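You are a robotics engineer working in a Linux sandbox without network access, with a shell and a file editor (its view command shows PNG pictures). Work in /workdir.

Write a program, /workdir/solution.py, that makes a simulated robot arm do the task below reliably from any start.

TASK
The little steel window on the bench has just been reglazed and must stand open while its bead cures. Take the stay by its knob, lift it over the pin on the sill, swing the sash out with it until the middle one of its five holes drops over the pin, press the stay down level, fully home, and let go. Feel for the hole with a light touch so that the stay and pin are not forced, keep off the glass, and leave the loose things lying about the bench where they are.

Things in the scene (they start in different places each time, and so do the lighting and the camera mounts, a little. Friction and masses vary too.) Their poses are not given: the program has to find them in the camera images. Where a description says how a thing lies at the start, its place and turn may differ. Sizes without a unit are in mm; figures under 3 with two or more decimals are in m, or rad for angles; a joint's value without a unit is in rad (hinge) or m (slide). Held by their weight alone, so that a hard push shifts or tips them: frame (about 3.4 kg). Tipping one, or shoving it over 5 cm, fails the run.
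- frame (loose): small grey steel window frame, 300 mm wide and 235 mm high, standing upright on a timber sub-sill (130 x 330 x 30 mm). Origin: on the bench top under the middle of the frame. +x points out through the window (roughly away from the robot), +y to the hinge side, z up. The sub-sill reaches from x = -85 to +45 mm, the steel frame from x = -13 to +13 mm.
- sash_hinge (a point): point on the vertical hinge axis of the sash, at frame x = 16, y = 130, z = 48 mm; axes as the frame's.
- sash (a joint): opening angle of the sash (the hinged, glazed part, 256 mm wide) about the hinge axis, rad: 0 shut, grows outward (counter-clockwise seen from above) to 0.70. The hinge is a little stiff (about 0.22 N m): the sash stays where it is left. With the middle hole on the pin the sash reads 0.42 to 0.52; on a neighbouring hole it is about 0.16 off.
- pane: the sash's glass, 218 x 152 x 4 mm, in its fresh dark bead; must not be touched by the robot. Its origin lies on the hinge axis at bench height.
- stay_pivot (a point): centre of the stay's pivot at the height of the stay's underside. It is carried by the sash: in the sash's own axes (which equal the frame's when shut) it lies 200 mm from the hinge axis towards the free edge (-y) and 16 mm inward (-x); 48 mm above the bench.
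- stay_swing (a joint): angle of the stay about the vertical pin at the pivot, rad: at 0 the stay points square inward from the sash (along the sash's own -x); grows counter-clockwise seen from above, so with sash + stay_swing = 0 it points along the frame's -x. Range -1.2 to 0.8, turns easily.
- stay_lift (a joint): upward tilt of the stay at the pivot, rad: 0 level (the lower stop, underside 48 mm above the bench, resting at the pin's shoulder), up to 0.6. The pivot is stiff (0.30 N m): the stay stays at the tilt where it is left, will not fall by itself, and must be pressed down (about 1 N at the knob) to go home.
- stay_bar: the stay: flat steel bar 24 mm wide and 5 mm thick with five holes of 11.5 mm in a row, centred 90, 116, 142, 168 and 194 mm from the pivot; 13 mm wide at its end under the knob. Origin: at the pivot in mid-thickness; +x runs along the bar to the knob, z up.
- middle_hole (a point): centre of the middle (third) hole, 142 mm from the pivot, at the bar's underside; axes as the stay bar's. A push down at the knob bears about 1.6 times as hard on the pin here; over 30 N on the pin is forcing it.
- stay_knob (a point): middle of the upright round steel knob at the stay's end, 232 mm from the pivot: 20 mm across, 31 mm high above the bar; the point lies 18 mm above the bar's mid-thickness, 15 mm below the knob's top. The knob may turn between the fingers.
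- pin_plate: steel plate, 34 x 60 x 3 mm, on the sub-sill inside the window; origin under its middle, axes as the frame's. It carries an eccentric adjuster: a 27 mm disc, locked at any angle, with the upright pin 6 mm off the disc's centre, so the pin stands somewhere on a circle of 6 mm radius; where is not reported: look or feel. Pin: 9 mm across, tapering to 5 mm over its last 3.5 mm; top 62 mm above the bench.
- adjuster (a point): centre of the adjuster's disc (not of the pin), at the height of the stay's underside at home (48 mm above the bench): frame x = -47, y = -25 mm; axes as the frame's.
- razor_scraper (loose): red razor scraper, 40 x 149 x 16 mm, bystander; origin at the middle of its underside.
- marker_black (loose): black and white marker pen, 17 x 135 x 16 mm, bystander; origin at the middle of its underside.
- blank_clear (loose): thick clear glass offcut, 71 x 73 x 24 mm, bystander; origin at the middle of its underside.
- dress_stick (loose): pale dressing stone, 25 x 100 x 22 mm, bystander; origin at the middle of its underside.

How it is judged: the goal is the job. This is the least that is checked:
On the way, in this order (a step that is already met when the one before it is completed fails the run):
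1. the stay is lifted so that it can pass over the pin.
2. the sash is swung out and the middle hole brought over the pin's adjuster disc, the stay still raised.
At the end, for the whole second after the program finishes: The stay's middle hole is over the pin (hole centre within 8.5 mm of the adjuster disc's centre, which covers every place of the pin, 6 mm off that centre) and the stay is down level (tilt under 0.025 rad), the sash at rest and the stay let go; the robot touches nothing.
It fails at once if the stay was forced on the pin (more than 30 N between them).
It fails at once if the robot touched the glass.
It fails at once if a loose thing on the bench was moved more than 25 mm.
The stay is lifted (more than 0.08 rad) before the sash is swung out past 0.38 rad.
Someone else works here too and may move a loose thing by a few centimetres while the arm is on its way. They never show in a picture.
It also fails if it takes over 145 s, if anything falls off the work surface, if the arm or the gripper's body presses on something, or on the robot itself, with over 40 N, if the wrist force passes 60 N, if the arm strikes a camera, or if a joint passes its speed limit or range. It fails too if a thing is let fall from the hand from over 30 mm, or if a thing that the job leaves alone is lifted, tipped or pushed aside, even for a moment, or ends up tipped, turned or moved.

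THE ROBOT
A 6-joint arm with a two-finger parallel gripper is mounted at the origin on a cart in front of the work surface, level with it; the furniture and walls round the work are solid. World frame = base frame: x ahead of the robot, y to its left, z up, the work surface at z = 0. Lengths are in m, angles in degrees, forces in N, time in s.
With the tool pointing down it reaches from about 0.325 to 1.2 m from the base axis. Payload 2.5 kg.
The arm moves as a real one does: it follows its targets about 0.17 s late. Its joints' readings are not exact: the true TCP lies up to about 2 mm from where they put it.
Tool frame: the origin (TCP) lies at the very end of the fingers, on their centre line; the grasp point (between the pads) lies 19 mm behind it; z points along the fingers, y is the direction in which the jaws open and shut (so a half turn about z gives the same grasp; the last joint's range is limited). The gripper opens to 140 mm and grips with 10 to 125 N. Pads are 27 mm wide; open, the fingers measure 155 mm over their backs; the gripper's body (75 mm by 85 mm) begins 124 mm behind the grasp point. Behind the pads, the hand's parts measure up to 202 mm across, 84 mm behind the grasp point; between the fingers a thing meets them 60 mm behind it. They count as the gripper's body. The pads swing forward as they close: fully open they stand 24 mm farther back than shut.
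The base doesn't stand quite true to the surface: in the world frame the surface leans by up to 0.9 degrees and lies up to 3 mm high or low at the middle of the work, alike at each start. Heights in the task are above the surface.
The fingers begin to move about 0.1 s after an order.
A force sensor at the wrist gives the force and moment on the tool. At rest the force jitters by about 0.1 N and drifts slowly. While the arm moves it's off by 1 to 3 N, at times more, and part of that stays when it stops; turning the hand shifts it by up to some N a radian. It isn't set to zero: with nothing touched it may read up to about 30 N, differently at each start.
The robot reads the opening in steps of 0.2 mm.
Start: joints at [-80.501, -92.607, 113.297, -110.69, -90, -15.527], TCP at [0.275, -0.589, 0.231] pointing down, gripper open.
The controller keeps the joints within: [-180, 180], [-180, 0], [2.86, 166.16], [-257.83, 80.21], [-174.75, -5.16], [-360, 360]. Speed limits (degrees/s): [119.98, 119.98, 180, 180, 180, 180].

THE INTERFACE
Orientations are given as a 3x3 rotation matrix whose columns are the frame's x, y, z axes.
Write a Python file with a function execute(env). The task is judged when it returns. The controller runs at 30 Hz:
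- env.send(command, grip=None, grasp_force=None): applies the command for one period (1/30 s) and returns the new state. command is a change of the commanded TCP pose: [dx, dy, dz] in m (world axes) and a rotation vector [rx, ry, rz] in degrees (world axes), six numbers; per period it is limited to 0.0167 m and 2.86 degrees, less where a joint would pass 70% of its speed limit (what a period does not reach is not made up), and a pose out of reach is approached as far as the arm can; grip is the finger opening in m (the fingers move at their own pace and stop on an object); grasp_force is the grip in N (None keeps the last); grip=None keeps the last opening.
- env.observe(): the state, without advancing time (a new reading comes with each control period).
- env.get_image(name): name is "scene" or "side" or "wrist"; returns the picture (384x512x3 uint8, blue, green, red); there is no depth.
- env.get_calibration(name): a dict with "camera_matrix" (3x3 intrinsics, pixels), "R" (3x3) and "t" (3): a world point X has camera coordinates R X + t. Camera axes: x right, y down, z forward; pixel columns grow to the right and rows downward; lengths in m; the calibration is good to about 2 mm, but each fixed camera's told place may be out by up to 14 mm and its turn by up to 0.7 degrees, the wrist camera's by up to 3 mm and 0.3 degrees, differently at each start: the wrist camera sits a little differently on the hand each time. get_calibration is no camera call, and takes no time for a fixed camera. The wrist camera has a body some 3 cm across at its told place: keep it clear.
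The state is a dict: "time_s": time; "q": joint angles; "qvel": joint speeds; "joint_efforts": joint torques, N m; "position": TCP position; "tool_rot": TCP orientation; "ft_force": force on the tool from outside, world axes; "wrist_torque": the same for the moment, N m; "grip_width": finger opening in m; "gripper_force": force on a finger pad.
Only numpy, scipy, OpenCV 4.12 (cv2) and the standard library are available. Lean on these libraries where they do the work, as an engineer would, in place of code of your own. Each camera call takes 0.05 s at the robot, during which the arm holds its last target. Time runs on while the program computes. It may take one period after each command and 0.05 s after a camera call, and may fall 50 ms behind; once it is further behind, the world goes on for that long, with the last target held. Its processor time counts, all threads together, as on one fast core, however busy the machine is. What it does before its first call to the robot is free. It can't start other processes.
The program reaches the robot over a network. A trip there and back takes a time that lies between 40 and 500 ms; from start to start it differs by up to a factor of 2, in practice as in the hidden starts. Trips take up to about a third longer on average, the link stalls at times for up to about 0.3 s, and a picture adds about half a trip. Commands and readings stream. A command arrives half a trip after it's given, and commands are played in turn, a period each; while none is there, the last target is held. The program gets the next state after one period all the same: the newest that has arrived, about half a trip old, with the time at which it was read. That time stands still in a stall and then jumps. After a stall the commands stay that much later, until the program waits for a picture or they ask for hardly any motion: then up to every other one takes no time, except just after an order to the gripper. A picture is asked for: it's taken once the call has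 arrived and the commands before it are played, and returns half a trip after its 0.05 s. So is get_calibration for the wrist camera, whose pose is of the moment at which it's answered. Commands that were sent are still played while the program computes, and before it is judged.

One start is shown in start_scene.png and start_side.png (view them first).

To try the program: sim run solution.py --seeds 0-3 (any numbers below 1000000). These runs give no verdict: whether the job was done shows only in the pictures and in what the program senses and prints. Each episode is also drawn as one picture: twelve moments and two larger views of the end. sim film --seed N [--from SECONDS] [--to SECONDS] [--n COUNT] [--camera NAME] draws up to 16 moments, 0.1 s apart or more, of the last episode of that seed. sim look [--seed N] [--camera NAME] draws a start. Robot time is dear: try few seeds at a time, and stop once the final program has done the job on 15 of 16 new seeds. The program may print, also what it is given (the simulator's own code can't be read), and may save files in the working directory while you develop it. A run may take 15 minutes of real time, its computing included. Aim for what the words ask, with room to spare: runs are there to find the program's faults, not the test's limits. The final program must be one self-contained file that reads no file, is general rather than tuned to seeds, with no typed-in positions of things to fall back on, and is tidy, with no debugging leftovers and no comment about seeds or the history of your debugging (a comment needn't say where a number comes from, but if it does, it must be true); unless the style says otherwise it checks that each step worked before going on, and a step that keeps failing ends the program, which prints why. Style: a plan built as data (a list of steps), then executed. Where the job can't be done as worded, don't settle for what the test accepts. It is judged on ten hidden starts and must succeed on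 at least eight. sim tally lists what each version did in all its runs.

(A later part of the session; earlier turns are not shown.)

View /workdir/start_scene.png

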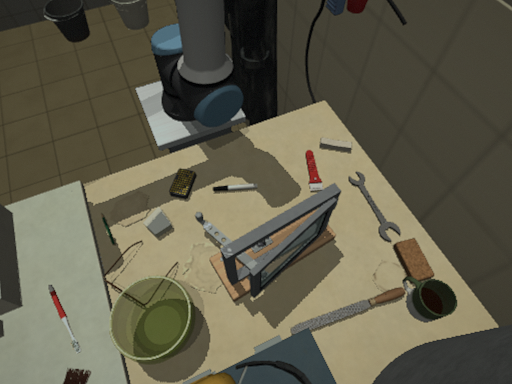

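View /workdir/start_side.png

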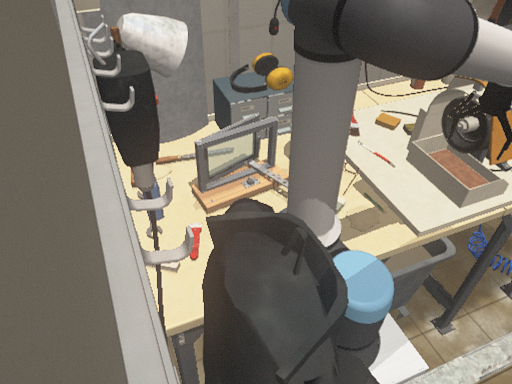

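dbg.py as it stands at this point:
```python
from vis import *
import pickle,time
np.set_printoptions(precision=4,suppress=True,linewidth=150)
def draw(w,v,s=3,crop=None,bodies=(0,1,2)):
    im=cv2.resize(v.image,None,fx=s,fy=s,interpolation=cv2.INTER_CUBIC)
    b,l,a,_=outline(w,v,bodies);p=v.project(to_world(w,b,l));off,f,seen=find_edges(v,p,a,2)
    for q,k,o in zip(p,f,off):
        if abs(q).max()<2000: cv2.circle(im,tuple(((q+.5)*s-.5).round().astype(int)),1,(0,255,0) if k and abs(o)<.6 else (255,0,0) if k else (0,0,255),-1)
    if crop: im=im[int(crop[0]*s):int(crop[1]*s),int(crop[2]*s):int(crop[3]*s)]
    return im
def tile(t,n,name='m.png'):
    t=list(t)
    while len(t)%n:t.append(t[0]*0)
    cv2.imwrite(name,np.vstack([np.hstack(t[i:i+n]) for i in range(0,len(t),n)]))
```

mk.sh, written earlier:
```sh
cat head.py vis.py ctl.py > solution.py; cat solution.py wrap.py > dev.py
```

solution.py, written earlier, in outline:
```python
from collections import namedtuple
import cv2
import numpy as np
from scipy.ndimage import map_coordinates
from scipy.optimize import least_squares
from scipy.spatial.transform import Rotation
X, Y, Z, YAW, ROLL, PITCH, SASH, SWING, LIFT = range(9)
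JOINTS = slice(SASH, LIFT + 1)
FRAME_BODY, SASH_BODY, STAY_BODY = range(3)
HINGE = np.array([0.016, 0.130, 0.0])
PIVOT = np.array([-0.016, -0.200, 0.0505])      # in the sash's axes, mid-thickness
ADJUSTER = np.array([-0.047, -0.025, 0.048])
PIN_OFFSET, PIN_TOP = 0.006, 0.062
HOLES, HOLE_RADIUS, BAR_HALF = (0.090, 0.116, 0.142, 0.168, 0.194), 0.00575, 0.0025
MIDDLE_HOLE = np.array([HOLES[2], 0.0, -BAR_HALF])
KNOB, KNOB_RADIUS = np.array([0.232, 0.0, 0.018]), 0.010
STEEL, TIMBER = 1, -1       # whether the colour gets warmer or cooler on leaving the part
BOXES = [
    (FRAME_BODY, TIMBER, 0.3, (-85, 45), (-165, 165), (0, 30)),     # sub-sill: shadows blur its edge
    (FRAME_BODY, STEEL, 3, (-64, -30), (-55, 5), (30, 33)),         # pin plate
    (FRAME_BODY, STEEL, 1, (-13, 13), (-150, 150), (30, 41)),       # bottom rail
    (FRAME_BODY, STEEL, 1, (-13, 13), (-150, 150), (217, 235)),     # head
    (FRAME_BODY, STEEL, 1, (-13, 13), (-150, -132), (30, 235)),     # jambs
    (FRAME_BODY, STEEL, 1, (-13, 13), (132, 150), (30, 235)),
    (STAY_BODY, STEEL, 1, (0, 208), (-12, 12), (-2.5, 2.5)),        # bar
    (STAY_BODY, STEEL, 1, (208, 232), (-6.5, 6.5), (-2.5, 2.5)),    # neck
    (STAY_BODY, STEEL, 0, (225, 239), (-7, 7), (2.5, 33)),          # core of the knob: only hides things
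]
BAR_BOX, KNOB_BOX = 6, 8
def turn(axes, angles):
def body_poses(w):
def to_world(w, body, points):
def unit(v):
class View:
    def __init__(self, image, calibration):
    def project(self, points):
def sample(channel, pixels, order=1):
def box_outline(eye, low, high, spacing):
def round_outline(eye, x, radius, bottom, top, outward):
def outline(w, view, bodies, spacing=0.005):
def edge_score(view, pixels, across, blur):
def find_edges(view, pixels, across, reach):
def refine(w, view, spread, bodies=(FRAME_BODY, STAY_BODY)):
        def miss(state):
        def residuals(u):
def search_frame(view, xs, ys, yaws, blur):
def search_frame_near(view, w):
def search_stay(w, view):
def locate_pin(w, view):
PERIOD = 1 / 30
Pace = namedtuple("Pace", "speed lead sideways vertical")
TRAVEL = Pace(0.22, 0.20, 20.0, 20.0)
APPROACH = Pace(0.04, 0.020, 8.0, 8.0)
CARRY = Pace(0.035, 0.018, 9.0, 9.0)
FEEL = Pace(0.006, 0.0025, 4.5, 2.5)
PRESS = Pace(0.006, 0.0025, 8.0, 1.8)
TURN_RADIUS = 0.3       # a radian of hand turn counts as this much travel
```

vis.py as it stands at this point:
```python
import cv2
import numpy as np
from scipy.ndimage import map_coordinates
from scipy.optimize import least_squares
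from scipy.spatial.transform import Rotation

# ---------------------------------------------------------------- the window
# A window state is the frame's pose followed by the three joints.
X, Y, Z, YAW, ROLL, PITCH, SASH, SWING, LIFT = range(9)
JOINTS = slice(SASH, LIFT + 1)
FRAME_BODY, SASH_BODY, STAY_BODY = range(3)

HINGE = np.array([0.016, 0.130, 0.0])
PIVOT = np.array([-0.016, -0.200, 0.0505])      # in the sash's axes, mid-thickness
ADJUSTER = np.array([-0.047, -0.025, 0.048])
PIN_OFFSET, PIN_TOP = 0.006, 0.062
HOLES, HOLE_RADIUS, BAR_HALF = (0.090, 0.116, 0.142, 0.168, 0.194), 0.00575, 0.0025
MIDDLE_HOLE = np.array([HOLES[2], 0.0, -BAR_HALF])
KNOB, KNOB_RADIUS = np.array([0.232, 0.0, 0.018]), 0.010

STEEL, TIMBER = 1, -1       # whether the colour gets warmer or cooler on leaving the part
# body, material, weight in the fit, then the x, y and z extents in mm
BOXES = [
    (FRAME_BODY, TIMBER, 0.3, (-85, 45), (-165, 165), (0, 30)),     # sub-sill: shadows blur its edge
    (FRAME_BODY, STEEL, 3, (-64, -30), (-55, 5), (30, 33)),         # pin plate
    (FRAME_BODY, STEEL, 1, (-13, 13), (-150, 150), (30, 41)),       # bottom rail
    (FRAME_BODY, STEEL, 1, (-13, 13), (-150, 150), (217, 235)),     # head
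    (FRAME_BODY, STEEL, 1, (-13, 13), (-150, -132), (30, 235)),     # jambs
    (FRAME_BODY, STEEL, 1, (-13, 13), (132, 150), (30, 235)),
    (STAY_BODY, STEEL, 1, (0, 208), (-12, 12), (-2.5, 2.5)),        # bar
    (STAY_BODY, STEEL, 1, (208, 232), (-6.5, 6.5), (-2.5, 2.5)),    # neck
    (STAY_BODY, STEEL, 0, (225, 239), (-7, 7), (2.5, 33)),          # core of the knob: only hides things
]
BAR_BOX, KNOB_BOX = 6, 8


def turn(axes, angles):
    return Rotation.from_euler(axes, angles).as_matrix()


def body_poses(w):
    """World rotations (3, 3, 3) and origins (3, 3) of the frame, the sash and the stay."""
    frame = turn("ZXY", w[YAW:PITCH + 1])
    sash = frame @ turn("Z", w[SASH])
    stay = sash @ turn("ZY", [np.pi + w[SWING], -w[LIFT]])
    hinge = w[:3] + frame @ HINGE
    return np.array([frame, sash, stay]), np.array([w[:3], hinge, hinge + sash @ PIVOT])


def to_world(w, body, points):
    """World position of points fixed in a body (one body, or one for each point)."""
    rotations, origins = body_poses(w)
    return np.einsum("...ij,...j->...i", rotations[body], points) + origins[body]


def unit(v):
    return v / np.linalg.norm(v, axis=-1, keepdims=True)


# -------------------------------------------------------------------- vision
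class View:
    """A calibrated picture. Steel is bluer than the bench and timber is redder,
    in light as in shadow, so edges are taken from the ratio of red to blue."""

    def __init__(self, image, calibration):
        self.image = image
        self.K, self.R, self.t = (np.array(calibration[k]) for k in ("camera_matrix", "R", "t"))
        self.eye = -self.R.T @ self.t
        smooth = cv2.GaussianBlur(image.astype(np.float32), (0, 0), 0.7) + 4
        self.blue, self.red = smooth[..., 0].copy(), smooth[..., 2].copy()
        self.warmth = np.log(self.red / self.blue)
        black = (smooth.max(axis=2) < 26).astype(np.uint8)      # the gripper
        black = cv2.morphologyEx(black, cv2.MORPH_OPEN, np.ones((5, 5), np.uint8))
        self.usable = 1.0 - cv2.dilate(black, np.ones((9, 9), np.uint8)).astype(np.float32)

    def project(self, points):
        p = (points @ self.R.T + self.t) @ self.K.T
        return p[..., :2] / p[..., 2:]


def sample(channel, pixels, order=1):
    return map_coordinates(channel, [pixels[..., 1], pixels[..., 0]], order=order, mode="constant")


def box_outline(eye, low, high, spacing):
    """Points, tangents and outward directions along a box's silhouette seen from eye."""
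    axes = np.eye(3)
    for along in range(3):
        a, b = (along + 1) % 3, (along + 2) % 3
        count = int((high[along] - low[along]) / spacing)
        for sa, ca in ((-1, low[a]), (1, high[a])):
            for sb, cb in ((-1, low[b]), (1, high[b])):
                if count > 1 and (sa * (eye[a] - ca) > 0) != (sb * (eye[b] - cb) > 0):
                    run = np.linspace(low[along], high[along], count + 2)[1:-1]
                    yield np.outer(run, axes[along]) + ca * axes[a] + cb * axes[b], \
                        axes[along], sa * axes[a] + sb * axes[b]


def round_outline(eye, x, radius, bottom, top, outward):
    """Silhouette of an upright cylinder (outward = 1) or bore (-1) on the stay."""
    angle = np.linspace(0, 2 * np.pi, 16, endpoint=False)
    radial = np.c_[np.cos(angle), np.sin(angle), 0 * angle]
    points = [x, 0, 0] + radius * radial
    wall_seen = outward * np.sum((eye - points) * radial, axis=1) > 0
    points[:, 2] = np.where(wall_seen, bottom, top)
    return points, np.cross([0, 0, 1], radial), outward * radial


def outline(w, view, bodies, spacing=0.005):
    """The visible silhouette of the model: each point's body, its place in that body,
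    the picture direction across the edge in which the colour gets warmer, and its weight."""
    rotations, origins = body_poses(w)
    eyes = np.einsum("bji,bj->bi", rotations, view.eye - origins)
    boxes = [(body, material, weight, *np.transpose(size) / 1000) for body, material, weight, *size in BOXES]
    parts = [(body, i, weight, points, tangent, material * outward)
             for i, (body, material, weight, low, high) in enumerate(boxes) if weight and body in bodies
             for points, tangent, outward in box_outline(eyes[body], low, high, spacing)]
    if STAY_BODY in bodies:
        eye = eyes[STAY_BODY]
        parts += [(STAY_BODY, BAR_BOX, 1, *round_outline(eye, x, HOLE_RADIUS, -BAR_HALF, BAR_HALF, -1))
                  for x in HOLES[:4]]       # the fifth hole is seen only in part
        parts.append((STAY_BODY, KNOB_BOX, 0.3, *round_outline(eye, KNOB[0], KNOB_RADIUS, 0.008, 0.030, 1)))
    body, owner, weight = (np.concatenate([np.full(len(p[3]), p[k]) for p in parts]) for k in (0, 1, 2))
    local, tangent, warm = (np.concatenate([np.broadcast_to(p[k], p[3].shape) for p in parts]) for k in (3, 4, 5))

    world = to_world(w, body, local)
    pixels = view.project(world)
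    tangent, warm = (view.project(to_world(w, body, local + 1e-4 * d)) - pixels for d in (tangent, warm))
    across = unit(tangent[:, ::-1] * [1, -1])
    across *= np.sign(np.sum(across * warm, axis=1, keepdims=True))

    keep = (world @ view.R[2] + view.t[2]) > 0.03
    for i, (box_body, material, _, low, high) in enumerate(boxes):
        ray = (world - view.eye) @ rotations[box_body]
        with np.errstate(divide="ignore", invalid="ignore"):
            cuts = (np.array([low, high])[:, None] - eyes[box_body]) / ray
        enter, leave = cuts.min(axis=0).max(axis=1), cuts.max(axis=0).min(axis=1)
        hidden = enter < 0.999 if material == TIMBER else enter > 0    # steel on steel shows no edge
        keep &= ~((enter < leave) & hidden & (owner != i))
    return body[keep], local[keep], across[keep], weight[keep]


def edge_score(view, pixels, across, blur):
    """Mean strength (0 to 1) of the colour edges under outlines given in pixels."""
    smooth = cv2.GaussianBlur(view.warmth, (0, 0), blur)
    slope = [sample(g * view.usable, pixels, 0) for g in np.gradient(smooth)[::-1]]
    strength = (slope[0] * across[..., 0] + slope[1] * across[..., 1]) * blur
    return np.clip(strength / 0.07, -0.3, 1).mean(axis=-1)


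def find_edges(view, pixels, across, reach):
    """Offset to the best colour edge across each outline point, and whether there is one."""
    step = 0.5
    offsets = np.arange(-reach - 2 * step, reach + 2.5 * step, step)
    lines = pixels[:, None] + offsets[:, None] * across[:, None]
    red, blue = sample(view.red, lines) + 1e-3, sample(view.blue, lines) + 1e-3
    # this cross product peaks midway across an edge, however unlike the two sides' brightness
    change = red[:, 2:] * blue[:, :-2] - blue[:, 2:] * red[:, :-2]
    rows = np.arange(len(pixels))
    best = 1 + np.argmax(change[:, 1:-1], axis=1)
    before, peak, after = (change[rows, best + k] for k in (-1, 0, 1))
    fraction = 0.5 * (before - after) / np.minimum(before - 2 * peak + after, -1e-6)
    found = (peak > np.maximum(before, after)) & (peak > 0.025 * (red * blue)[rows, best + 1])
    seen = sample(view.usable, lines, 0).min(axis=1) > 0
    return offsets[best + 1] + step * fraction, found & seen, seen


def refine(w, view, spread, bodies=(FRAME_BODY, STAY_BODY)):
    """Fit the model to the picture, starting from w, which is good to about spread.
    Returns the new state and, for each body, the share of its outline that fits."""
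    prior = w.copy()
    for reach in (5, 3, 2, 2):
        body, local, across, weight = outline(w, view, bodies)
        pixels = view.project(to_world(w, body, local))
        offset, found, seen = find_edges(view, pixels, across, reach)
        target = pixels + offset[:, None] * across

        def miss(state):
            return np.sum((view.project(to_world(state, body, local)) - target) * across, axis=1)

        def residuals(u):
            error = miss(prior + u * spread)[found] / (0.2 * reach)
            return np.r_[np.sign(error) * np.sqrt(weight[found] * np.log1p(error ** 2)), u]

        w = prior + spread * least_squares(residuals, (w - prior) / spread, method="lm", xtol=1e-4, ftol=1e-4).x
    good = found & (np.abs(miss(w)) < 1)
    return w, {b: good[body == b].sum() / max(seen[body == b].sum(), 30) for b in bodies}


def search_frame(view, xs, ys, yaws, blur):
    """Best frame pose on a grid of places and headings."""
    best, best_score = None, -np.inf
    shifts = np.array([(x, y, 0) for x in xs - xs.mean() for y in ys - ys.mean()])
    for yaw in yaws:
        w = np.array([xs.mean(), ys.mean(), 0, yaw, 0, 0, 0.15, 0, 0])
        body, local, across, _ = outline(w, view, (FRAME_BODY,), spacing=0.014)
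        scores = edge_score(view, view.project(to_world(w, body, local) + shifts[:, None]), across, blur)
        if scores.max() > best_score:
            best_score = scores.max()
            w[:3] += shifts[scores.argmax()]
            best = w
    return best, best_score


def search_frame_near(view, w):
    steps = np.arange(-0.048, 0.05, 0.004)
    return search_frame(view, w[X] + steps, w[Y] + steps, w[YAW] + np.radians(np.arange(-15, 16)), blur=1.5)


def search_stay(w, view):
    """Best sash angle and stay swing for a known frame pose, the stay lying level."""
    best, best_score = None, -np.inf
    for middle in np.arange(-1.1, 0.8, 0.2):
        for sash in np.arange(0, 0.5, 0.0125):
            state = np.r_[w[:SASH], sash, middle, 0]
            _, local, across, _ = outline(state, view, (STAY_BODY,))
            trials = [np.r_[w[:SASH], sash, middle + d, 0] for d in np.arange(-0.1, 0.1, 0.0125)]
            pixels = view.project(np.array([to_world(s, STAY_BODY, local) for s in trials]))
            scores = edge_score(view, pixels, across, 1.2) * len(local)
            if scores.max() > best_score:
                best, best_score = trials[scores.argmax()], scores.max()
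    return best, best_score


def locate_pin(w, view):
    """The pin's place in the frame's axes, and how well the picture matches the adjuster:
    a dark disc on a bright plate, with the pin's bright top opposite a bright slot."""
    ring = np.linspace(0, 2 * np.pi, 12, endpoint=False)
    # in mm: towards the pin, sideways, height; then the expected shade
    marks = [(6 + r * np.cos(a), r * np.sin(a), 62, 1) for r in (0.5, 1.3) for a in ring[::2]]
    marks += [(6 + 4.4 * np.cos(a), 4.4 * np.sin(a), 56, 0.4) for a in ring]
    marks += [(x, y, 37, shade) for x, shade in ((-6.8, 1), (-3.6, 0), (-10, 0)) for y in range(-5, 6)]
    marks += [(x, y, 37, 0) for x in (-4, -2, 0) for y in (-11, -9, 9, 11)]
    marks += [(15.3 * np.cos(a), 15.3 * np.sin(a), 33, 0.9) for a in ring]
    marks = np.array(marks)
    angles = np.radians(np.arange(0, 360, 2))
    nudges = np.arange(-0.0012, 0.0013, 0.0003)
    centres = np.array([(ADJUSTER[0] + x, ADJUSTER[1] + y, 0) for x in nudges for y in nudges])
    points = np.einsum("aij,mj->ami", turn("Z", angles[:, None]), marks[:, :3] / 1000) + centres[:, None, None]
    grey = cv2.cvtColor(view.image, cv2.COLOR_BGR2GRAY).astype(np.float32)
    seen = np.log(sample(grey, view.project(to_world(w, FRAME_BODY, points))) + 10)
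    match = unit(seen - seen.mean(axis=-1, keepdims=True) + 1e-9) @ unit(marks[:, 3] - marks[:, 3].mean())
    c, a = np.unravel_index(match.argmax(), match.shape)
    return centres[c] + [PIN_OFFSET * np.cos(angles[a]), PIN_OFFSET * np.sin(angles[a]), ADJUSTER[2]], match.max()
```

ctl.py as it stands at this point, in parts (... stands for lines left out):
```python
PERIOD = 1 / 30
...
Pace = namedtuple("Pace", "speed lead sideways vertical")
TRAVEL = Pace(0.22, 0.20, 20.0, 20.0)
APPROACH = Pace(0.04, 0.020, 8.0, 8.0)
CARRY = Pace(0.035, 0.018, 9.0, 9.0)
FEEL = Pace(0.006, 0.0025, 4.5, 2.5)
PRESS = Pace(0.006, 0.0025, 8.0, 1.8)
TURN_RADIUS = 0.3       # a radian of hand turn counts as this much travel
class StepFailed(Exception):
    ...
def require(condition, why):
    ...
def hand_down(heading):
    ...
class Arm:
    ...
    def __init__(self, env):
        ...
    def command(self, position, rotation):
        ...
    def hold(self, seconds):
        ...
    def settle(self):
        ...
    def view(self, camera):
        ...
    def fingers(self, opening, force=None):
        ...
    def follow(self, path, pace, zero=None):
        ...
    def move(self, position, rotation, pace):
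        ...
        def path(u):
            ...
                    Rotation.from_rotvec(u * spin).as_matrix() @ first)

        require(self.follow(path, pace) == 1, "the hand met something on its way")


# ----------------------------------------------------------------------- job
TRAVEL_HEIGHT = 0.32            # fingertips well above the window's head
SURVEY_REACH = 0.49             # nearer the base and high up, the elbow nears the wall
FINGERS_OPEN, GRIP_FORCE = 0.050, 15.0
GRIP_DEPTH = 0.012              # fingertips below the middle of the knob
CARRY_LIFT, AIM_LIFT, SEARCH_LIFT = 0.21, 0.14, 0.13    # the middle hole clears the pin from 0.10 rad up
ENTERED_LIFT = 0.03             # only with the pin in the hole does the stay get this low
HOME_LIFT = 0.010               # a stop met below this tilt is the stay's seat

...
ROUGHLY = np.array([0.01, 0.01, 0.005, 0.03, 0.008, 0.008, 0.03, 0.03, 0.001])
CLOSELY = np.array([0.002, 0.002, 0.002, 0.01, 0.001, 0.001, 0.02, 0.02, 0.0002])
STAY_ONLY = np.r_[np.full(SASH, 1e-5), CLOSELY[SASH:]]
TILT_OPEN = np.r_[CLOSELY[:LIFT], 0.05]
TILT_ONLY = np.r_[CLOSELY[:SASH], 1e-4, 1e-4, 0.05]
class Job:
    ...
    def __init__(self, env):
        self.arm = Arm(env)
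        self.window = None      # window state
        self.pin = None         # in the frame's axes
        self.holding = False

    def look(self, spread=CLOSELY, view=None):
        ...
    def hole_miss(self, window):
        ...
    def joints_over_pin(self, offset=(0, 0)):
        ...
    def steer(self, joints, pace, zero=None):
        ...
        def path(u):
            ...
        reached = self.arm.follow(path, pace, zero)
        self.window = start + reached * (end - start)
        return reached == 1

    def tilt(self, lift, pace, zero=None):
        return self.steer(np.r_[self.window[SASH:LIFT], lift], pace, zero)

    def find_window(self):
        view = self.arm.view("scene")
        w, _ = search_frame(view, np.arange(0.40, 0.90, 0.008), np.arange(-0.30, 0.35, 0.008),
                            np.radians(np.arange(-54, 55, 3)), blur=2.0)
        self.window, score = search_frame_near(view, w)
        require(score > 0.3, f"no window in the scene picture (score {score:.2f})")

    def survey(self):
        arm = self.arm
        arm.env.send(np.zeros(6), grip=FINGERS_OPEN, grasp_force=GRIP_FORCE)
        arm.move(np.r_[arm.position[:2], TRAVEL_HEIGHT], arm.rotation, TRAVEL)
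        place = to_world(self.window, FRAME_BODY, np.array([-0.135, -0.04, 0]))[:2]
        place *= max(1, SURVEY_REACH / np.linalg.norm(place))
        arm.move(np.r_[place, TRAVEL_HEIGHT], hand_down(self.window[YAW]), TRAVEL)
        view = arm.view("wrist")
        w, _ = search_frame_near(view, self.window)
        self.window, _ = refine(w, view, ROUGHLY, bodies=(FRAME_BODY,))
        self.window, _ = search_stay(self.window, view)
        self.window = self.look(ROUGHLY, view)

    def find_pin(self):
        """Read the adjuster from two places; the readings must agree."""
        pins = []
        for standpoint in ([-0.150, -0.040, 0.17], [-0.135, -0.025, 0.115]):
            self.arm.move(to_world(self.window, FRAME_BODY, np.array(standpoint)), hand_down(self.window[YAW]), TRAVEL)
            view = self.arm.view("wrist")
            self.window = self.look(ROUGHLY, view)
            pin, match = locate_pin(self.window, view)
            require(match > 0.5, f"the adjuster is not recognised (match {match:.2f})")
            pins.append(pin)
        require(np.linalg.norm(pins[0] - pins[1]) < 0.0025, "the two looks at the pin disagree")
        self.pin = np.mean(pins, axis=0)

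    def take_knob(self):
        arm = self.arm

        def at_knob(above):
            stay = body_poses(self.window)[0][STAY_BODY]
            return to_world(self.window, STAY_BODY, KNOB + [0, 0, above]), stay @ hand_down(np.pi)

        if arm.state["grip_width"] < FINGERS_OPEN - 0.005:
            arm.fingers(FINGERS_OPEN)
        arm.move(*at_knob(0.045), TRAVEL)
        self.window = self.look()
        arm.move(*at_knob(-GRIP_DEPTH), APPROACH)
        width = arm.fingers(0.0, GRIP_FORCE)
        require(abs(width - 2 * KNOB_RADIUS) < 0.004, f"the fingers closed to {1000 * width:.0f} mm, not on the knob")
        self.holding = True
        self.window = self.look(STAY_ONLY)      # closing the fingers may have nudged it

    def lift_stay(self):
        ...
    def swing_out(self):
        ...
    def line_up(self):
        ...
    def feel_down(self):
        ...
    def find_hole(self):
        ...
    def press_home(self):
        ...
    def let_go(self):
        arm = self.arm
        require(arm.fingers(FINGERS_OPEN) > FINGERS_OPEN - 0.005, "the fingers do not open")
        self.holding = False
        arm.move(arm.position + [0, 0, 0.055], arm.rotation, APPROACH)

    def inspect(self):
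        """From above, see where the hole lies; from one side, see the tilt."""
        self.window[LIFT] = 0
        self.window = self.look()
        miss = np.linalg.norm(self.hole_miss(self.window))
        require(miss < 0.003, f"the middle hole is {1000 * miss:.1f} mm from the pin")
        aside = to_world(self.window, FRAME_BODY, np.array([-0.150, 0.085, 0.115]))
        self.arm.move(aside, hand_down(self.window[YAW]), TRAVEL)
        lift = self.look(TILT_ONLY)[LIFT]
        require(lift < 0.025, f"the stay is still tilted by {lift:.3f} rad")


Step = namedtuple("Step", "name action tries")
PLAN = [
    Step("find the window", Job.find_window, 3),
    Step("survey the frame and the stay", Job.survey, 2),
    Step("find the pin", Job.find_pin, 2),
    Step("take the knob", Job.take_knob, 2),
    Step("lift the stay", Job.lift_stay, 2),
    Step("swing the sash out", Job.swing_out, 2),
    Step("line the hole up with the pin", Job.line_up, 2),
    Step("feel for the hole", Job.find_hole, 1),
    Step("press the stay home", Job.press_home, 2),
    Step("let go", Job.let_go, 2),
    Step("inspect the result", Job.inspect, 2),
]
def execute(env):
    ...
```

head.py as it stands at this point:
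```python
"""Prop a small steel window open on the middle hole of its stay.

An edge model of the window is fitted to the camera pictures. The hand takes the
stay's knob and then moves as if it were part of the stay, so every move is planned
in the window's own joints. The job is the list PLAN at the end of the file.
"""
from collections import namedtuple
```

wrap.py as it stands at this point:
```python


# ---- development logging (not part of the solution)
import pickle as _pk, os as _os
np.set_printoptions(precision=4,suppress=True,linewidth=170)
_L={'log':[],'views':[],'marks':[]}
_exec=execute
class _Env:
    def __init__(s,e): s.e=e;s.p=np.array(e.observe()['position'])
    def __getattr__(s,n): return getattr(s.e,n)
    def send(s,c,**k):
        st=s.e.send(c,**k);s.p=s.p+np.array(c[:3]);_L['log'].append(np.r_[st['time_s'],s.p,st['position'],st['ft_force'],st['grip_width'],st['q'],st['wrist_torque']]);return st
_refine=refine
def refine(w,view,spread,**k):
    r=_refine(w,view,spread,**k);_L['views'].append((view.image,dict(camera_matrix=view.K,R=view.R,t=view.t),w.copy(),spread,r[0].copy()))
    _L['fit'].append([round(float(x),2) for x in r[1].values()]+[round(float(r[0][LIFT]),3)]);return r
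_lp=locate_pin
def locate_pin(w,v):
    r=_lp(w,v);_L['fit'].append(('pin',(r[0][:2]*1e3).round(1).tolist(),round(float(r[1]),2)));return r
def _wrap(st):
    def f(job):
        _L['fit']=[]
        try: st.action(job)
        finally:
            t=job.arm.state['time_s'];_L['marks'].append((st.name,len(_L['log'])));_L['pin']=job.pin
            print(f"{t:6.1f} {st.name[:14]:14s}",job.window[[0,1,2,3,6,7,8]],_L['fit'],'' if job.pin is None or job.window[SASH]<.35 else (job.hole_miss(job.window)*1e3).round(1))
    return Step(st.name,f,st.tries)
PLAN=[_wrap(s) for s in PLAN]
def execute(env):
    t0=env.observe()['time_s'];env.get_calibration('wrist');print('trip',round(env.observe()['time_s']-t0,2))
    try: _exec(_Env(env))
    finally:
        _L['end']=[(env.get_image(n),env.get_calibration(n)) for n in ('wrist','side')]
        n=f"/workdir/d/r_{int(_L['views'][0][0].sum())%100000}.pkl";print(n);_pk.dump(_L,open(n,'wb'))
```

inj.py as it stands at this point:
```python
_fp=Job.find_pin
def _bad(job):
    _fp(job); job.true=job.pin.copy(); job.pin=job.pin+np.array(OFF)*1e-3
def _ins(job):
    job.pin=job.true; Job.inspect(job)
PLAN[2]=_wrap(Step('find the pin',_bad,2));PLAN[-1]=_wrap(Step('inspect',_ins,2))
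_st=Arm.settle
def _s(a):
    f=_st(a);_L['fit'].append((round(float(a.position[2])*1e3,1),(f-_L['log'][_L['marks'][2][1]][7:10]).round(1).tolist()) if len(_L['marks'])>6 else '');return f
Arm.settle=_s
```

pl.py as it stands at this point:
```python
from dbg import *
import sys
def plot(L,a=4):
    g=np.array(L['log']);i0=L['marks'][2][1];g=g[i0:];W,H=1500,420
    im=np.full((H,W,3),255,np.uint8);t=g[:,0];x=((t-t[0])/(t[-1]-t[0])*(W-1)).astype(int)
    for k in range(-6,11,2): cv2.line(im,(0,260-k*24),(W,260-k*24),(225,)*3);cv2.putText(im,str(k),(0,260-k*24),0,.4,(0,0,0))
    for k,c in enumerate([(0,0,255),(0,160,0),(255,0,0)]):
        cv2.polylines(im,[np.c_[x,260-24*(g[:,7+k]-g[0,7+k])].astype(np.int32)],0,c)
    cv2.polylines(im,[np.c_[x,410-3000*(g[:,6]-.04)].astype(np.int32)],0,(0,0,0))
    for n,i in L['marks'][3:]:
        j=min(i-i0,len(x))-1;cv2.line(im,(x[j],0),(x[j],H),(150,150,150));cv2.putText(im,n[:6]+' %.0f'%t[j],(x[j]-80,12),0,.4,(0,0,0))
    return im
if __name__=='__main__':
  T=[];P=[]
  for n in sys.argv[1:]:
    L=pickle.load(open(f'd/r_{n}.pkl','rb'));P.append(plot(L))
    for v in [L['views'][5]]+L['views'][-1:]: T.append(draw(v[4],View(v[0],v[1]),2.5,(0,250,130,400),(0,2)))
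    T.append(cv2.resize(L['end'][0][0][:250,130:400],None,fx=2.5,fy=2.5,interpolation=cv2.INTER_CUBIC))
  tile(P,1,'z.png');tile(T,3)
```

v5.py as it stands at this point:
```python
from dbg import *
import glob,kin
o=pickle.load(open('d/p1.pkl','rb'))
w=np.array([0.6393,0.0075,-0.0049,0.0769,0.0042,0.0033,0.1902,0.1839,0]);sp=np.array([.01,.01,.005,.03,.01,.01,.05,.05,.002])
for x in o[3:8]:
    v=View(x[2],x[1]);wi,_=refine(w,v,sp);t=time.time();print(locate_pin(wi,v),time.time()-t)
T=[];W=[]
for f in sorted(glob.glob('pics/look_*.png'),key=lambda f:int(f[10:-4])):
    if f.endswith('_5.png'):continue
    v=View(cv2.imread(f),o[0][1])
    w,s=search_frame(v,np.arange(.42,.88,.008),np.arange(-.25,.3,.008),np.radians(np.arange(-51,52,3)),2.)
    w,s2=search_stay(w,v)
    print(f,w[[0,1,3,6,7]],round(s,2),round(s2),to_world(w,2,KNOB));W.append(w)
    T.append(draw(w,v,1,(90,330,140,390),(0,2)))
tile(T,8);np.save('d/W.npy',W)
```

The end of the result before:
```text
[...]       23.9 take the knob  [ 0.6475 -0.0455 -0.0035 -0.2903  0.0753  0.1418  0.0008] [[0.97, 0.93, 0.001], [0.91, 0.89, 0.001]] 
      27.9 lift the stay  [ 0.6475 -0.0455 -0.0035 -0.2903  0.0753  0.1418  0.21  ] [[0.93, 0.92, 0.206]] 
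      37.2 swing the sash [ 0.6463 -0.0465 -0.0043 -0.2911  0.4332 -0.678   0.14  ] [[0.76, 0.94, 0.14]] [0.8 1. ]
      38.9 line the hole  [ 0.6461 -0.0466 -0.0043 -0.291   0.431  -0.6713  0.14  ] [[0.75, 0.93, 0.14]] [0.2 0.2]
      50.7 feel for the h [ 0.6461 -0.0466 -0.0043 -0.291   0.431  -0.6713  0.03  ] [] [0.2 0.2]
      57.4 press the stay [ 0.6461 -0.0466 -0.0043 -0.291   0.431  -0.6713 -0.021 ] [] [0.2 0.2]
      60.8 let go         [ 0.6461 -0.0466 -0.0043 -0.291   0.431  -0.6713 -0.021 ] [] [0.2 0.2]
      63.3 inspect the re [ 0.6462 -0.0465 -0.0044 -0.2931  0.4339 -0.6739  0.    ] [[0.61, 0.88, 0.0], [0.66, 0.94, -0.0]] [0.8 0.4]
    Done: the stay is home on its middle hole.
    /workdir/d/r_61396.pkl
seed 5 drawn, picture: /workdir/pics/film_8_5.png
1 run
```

```bash
cd /workdir; cat > v7.py <<'E'
from dbg import *
T=[]
for n,idx in (('79128',(1,2,3)),('30450',(1,2,3)),('61396',(3,7,10))):
    L=pickle.load(open(f'd/r_{n}.pkl','rb'))
    for i in idx:
        v=L['views'][i];T.append(draw(v[4],View(v[0],v[1]),1.35,(0,300,0,512),(0,2)))
tile(T,3)
E
python3 v7.py
```

View /workdir/m.png

View /workdir/pics/film_8_5.png

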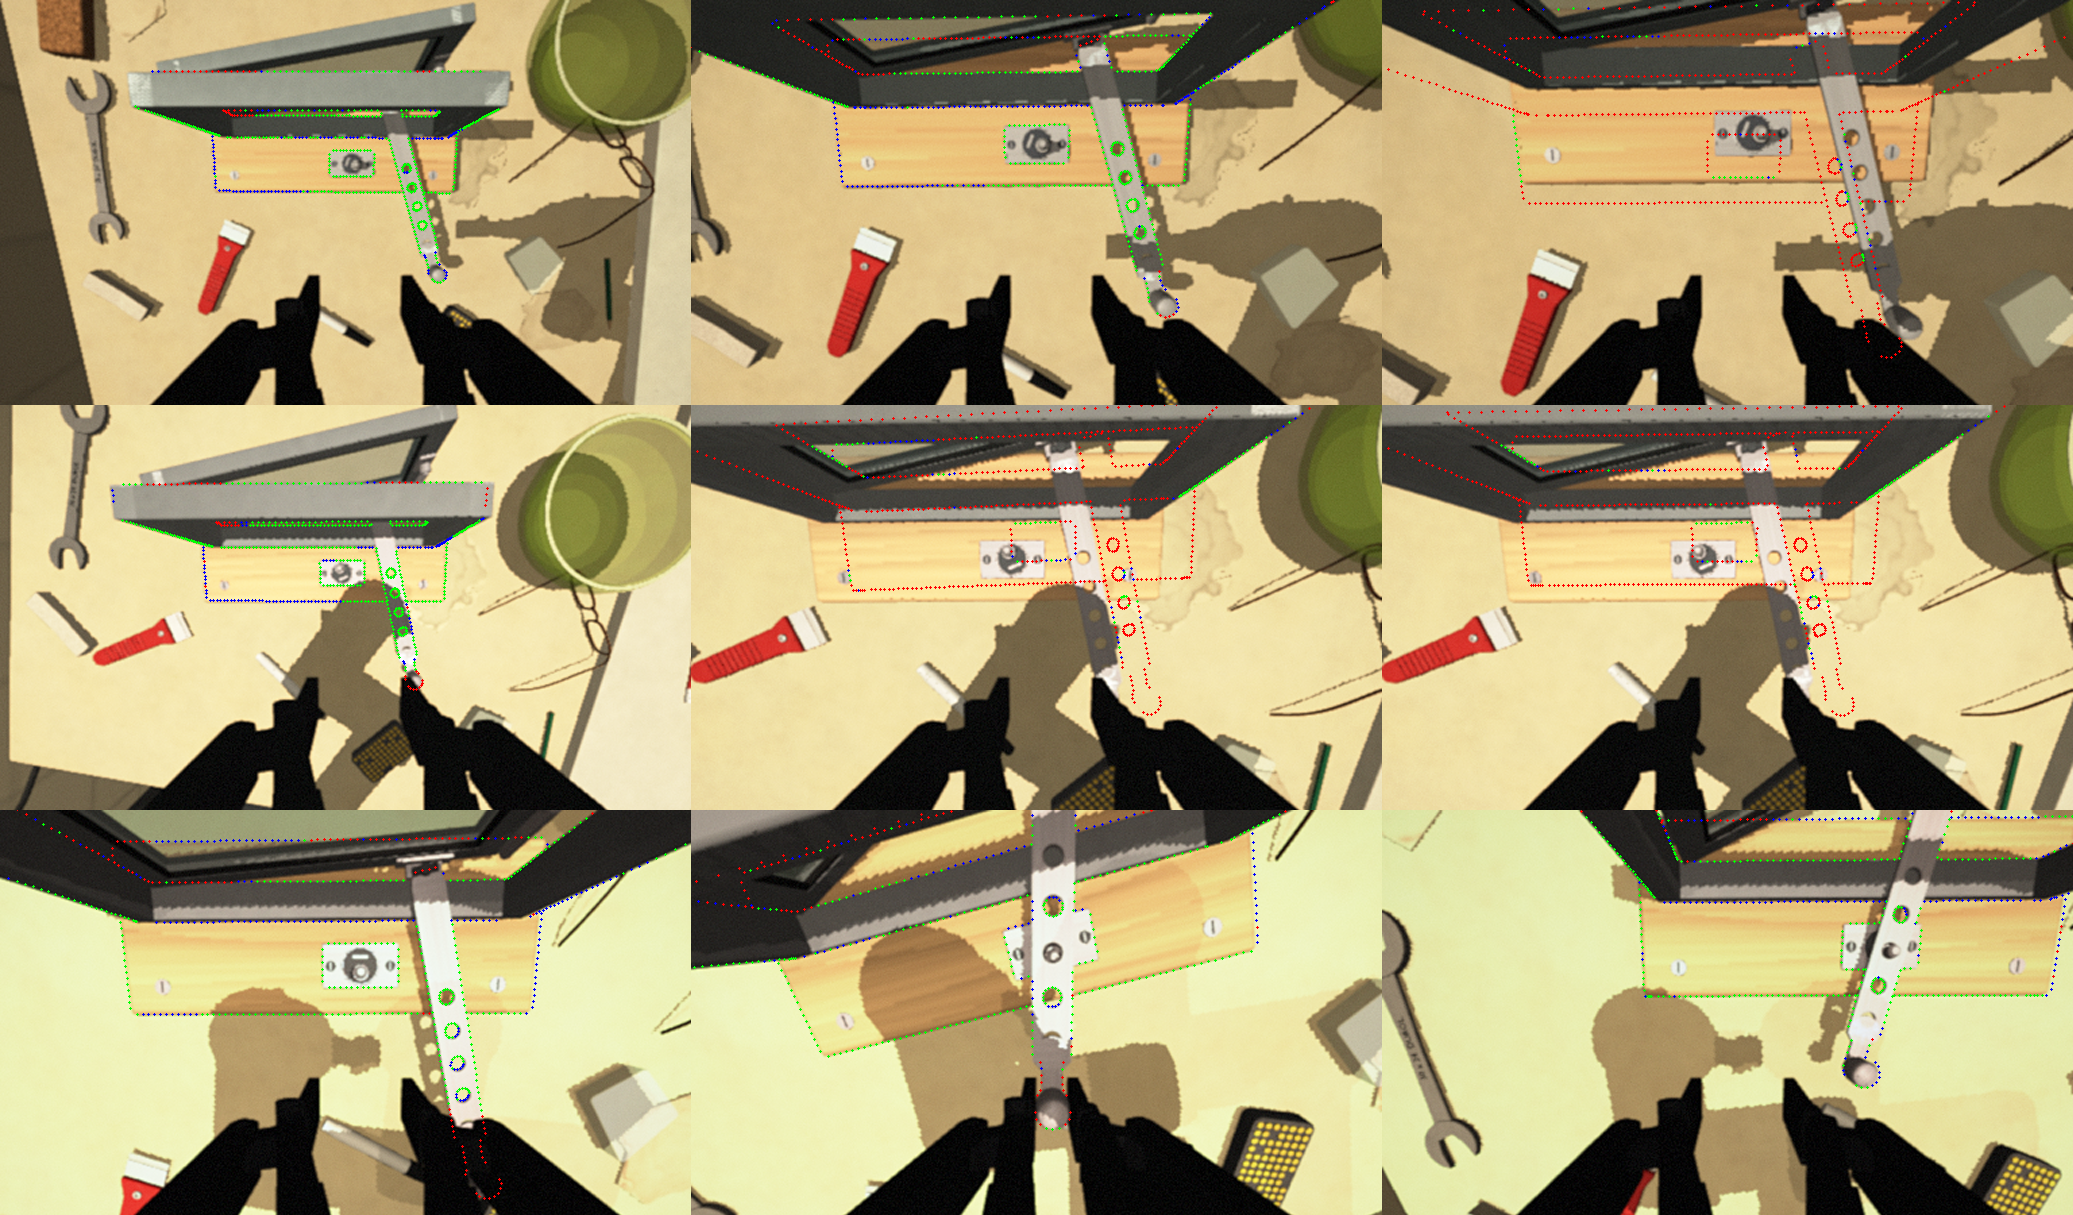

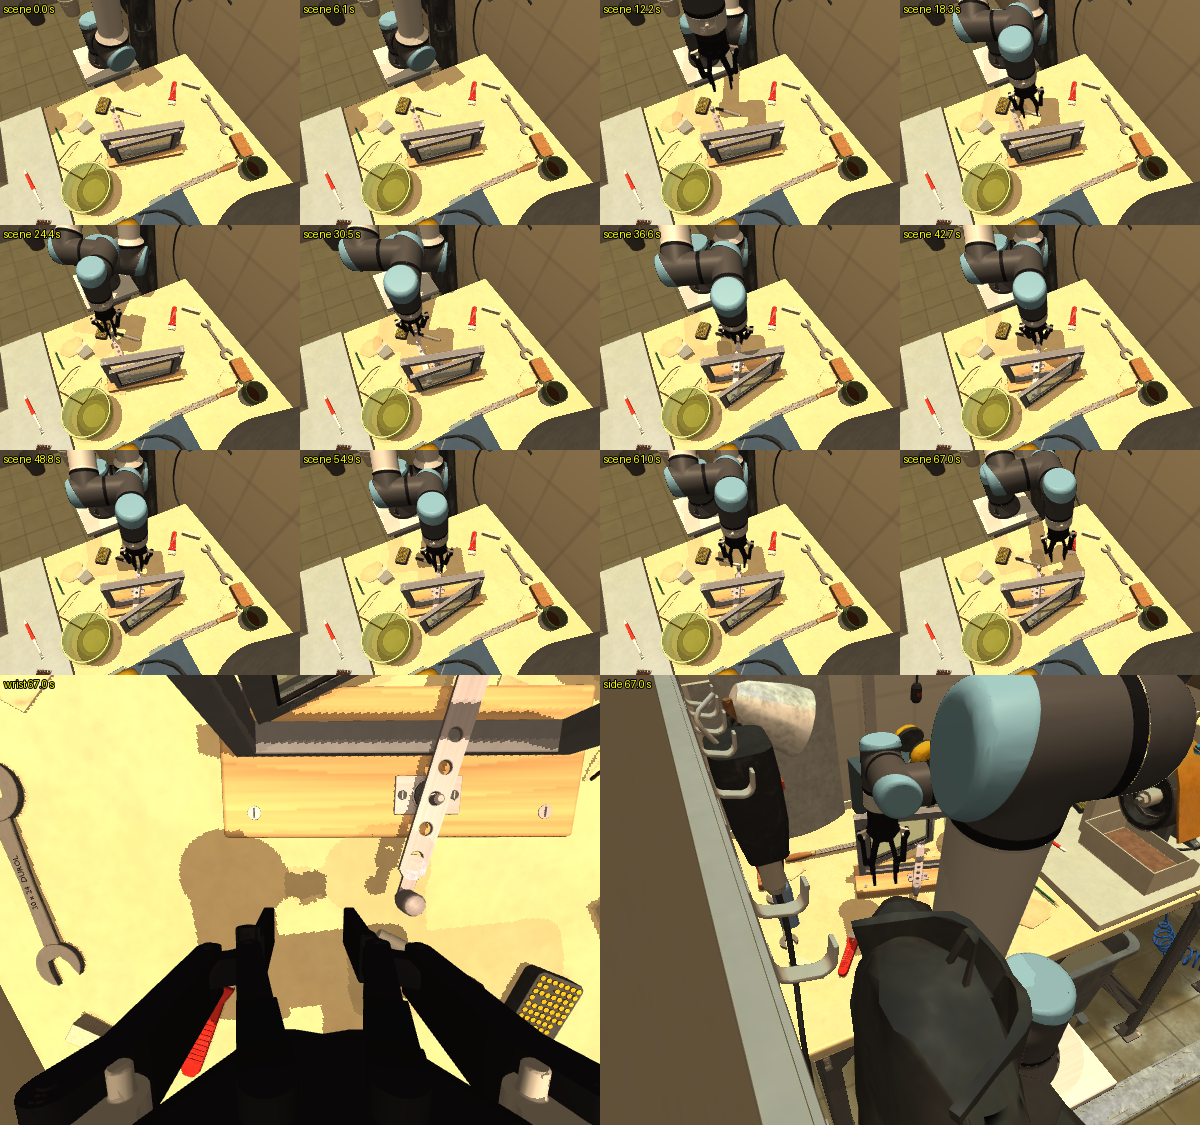

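```bash
cd /workdir; python3 - <<'E'
s=open('vis.py').read()
s=s.replace("""# core of the knob: only hides things
""","""# core of the knob
    (SASH_BODY, STEEL, 0, (-10, 8), (-256, 0), (45, 215)),          # sash
""").replace("# body, material, weight in the fit, then","# body, material, weight in the fit (0: it only hides things), then")
s=s.replace("np.abs(miss(w)) < 1)","np.abs(miss(w)) < 1.3)")
s=s.replace('''def edge_score(view, pixels, across, blur):
    """Mean strength (0 to 1) of the colour edges under outlines given in pixels."""
    smooth = cv2.GaussianBlur(view.warmth, (0, 0), blur)
    slope = [sample(g * view.usable, pixels, 0) for g in np.gradient(smooth)[::-1]]
    strength = (slope[0] * across[..., 0] + slope[1] * across[..., 1]) * blur
    return np.clip(strength / 0.07, -0.3, 1).mean(axis=-1)
''','''def edge_score(slopes, pixels, across):
    """Mean strength (1 at most) of the colour edges under outlines given in pixels."""
    strength = sum(sample(slope, pixels, 0) * across[:, k] for k, slope in enumerate(slopes))
    return np.clip(strength / 0.07, -0.3, 1).mean(axis=-1)
''')
s=s.replace('''        return p[..., :2] / p[..., 2:]
''','''        return p[..., :2] / p[..., 2:]

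    def slopes(self, blur):
        """The warmth's change along columns and along rows, over blur pixels."""
        smooth = cv2.GaussianBlur(self.warmth, (0, 0), blur)
        return [blur * self.usable * slope for slope in np.gradient(smooth)[::-1]]
''')
s=s.replace('''    best, best_score = None, -np.inf
    shifts''','''    best, best_score, slopes = None, -np.inf, view.slopes(blur)
    shifts''').replace("edge_score(view, view.project(to_world(w, body, local) + shifts[:, None]), across, blur)","edge_score(slopes, view.project(to_world(w, body, local) + shifts[:, None]), across)")
s=s.replace('''    best, best_score = None, -np.inf
    for middle''','''    best, best_score, slopes = None, -np.inf, view.slopes(1.2)
    for middle''').replace("edge_score(view, pixels, across, 1.2)","edge_score(slopes, pixels, across)")
s=s.replace("np.arange(-0.048, 0.05, 0.004)","np.arange(-0.068, 0.07, 0.004)").replace("np.arange(-15, 16)","np.arange(-18, 19)")
s=s.replace("np.arange(0, 0.5, 0.0125)","np.arange(0, 0.4, 0.0125)")
s=s.replace("    return best, best_score\n\n\ndef locate_pin","    return best\n\n\ndef locate_pin")
open('vis.py','w').write(s)

s=open('ctl.py').read()
s=s.replace("self.window, _ = search_stay(","self.window = search_stay(")
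s=s.replace('''    def survey(self):
        arm = self.arm
        arm.env.send(np.zeros(6), grip=FINGERS_OPEN, grasp_force=GRIP_FORCE)
        arm.move(np.r_[arm.position[:2], TRAVEL_HEIGHT], arm.rotation, TRAVEL)
''','''    def rise(self):
        self.arm.move(np.r_[self.arm.position[:2], TRAVEL_HEIGHT], self.arm.rotation, TRAVEL)

    def survey(self):
        """Find the frame and the stay afresh from above, also after the window has been moved."""
        arm = self.arm
        self.open_fingers()
        if arm.position[2] < CLEAR_HEIGHT - 0.01:
            arm.move(np.r_[arm.position[:2], CLEAR_HEIGHT], arm.rotation, APPROACH)
''')
s=s.replace("SURVEY_REACH =","CLEAR_HEIGHT = 0.115            # fingertips above the knob\nSURVEY_REACH =",1)
s=s.replace("[-0.135, -0.025, 0.115]","[-0.135, -0.025, CLEAR_HEIGHT]").replace("[-0.150, 0.085, 0.115]","[-0.150, 0.085, CLEAR_HEIGHT]")
s=s.replace('''        if arm.state["grip_width"] < FINGERS_OPEN - 0.005:
            arm.fingers(FINGERS_OPEN)
''','')
s=s.replace('''        self.holding = True
''','').replace("        self.holding = False\n","")
s=s.replace('''    def find_window(self):''','''    def open_fingers(self):
        if abs(self.arm.state["grip_width"] - FINGERS_OPEN) > 0.005:
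            require(self.arm.fingers(FINGERS_OPEN, GRIP_FORCE) > FINGERS_OPEN - 0.005, "the fingers do not open")

    def find_window(self):''')
s=s.replace('''        require(arm.fingers(FINGERS_OPEN) > FINGERS_OPEN - 0.005, "the fingers do not open")
''','''        self.open_fingers()
''')
s=s[:s.index("Step = named")]+'''# A failed step is tried again, or the plan resumes at the step named by back_to.
Step = namedtuple("Step", "name action tries back_to", defaults=[None])
PLAN = [
    Step("find the window", Job.find_window, 3),
    Step("rise to travel height", Job.rise, 1),
    Step("survey the window", Job.survey, 3),
    Step("find the pin", Job.find_pin, 3, back_to="survey the window"),
    Step("take the knob", Job.take_knob, 3, back_to="survey the window"),
    Step("lift the stay", Job.lift_stay, 2),
    Step("swing the sash out", Job.swing_out, 2),
    Step("line the hole up with the pin", Job.line_up, 2),
    Step("feel for the hole", Job.find_hole, 1),
    Step("press the stay home", Job.press_home, 2),
    Step("let go", Job.let_go, 2),
    Step("inspect the result", Job.inspect, 2),
]


def execute(env):
    job = Job(env)
    names = [step.name for step in PLAN]
    failures = Counter()
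    index = 0
    while index < len(PLAN):
        step = PLAN[index]
        try:
            step.action(job)
            index += 1
        except StepFailed as why:
            failures[step.name] += 1
            print(f"{step.name}: try {failures[step.name]} of {step.tries} failed: {why}")
            job.arm.settle()
            if failures[step.name] == step.tries:
                job.arm.fingers(FINGERS_OPEN)       # the stay's stiff pivot holds it where it is
                print(f"Stopped: could not {step.name}.")
                return
            index = names.index(step.back_to or step.name)
    print("Done: the stay is home on its middle hole.")
'''
open('ctl.py','w').write(s)
s=open('head.py').read().replace("import namedtuple","import Counter, namedtuple");open('head.py','w').write(s)
s=open('wrap.py').read().replace("return Step(st.name,f,st.tries)","return st._replace(action=f)");open('wrap.py','w').write(s)
s=open('inj.py').read().replace("PLAN[2]=_wrap(Step('find the pin',_bad,2))","PLAN[3]=_wrap(PLAN[3]._replace(action=_bad))").replace("[2][1]","[3][1]").replace("len(_L['marks'])>6","_L['marks'][-1][0][:4] in ('line','feel')").replace("else '')","else 0)");open('inj.py','w').write(s)
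s=open('pl.py').read().replace("L['marks'][2][1]","[m for m in L['marks'] if m[0]=='find the pin'][-1][1]").replace("L['marks'][3:]","[m for m in L['marks'] if m[1]>i0]");open('pl.py','w').write(s)
E
sh mk.sh
cat > v8.py <<'E'
from solution import *
import pickle,glob,time
np.set_printoptions(precision=3,suppress=True,linewidth=150)
o=pickle.load(open('d/p1.pkl','rb'));W=np.load('d/W.npy');r=[]
fs=[f for f in sorted(glob.glob('pics/look_*.png'),key=lambda f:int(f[10:-4])) if not f.endswith('_5.png')]
for f,w0 in zip(fs,W):
    v=View(cv2.imread(f),o[0][1])
    w,s=search_frame(v,np.arange(.40,.9,.008),np.arange(-.3,.35,.008),np.radians(np.arange(-54,55,3)),2.);w,s=search_frame_near(v,w)
    r.append(np.r_[(w-w0)[[0,1,3]],s])
print(np.array(r).T)
rng=np.random.default_rng(0)
for n in ('53223','30268','61396'):
    L=pickle.load(open(f'd/r_{n}.pkl','rb'))
    for i in (2,3,4,5):
        x=L['views'][i];v=View(x[0],x[1]);sp=[0,0,ROUGHLY,ROUGHLY,CLOSELY,STAY_ONLY][i];w0,f0=refine(x[2],v,sp);worst=0;acc=0
        for k in range(25):
            a=rng.uniform(0,7);d=rng.uniform(.004,.035);w=w0.copy();w[:2]+=d*np.cos(a),d*np.sin(a);w[3]+=rng.normal()*.02
            w,f=refine(w,v,sp)
            if f[0]>.55 and f[2]>.5: acc+=1;worst=max(worst,np.linalg.norm(to_world(w,2,KNOB)-to_world(w0,2,KNOB)),np.linalg.norm(w[:2]-w0[:2]))
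        print(n,i,np.array(list(f0.values())),'accepted',acc,'worst mm',round(worst*1e3,1))
for n,i in (('79128',3),('30450',2)):
    L=pickle.load(open(f'd/r_{n}.pkl','rb'));x=L['views'][i];v=View(x[0],x[1]);w,_=search_frame_near(v,x[2]);w,_=refine(w,v,ROUGHLY,(0,));w=search_stay(w,v);w,f=refine(w,v,ROUGHLY);print(w-x[2],f)
E
python3 v8.py
```

```text
[[ 0.004 -0.004  0.     0.     0.004  0.004 -0.004  0.004  0.     0.     0.     0.    -0.004  0.     0.     0.     0.     0.004  0.004  0.     0.
   0.     0.004 -0.004  0.004 -0.004  0.     0.004  0.     0.004  0.004  0.004  0.004  0.    -0.004  0.     0.     0.     0.     0.   ]
 [ 0.002  0.006  0.006  0.006  0.002  0.002  0.006  0.006  0.002 -0.002 -0.002  0.006  0.002 -0.006  0.002  0.002  0.002 -0.002  0.002  0.002  0.002
  -0.002  0.002  0.006 -0.002  0.002 -0.002 -0.002  0.002 -0.002 -0.002  0.002 -0.002  0.002  0.002 -0.002 -0.002  0.002 -0.006  0.002]
 [ 0.017  0.     0.017  0.     0.017  0.017  0.017  0.035 -0.017  0.017 -0.017  0.     0.017  0.     0.    -0.017  0.017  0.     0.     0.     0.
   0.     0.017  0.017  0.017  0.017 -0.017  0.     0.017 -0.017 -0.017 -0.017  0.    -0.017 -0.017  0.017  0.017  0.035  0.     0.017]
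 [ 0.826  0.892  0.728  0.766  0.503  0.75   0.75   0.7    0.597  0.948  0.617  0.675  0.71   0.782  0.689  0.737  0.752  0.814  0.689  0.836  0.77
   0.609  0.551  0.728  0.801  0.863  0.809  0.636  0.706  0.653  0.625  0.647  0.807  0.724  0.685  0.807  0.799  0.659  0.79   0.73 ]]
53223 2 [0.982 0.949] accepted 3 worst mm 0.1
53223 3 [0.969 0.954] accepted 5 worst mm 0.4
53223 4 [0.977 0.986] accepted 6 worst mm 0.3
53223 5 [0.956 0.984] accepted 0 worst mm 0.0
30268 2 [0.974 0.893] accepted 2 worst mm 0.1
30268 3 [0.894 0.881] accepted 0 worst mm 0.0
30268 4 [0.72  0.953] accepted 3 worst mm 0.1
30268 5 [0.606 0.95 ] accepted 0 worst mm 0.0
61396 2 [0.843 0.963] accepted 4 worst mm 0.3
61396 3 [0.798 0.969] accepted 1 worst mm 0.3
61396 4 [0.992 0.947] accepted 2 worst mm 0.2
61396 5 [0.957 0.921] accepted 0 worst mm 0.0
[ 0.016 -0.009  0.002  0.003  0.008  0.006 -0.    -0.005 -0.   ] {0: np.float64(0.939799331103679), 2: np.float64(0.9473684210526315)}
[-0.014  0.021  0.005  0.003  0.021 -0.     0.002 -0.006  0.   ] {0: np.float64(0.9342857142857143), 2: np.float64(0.9635036496350365)}
```

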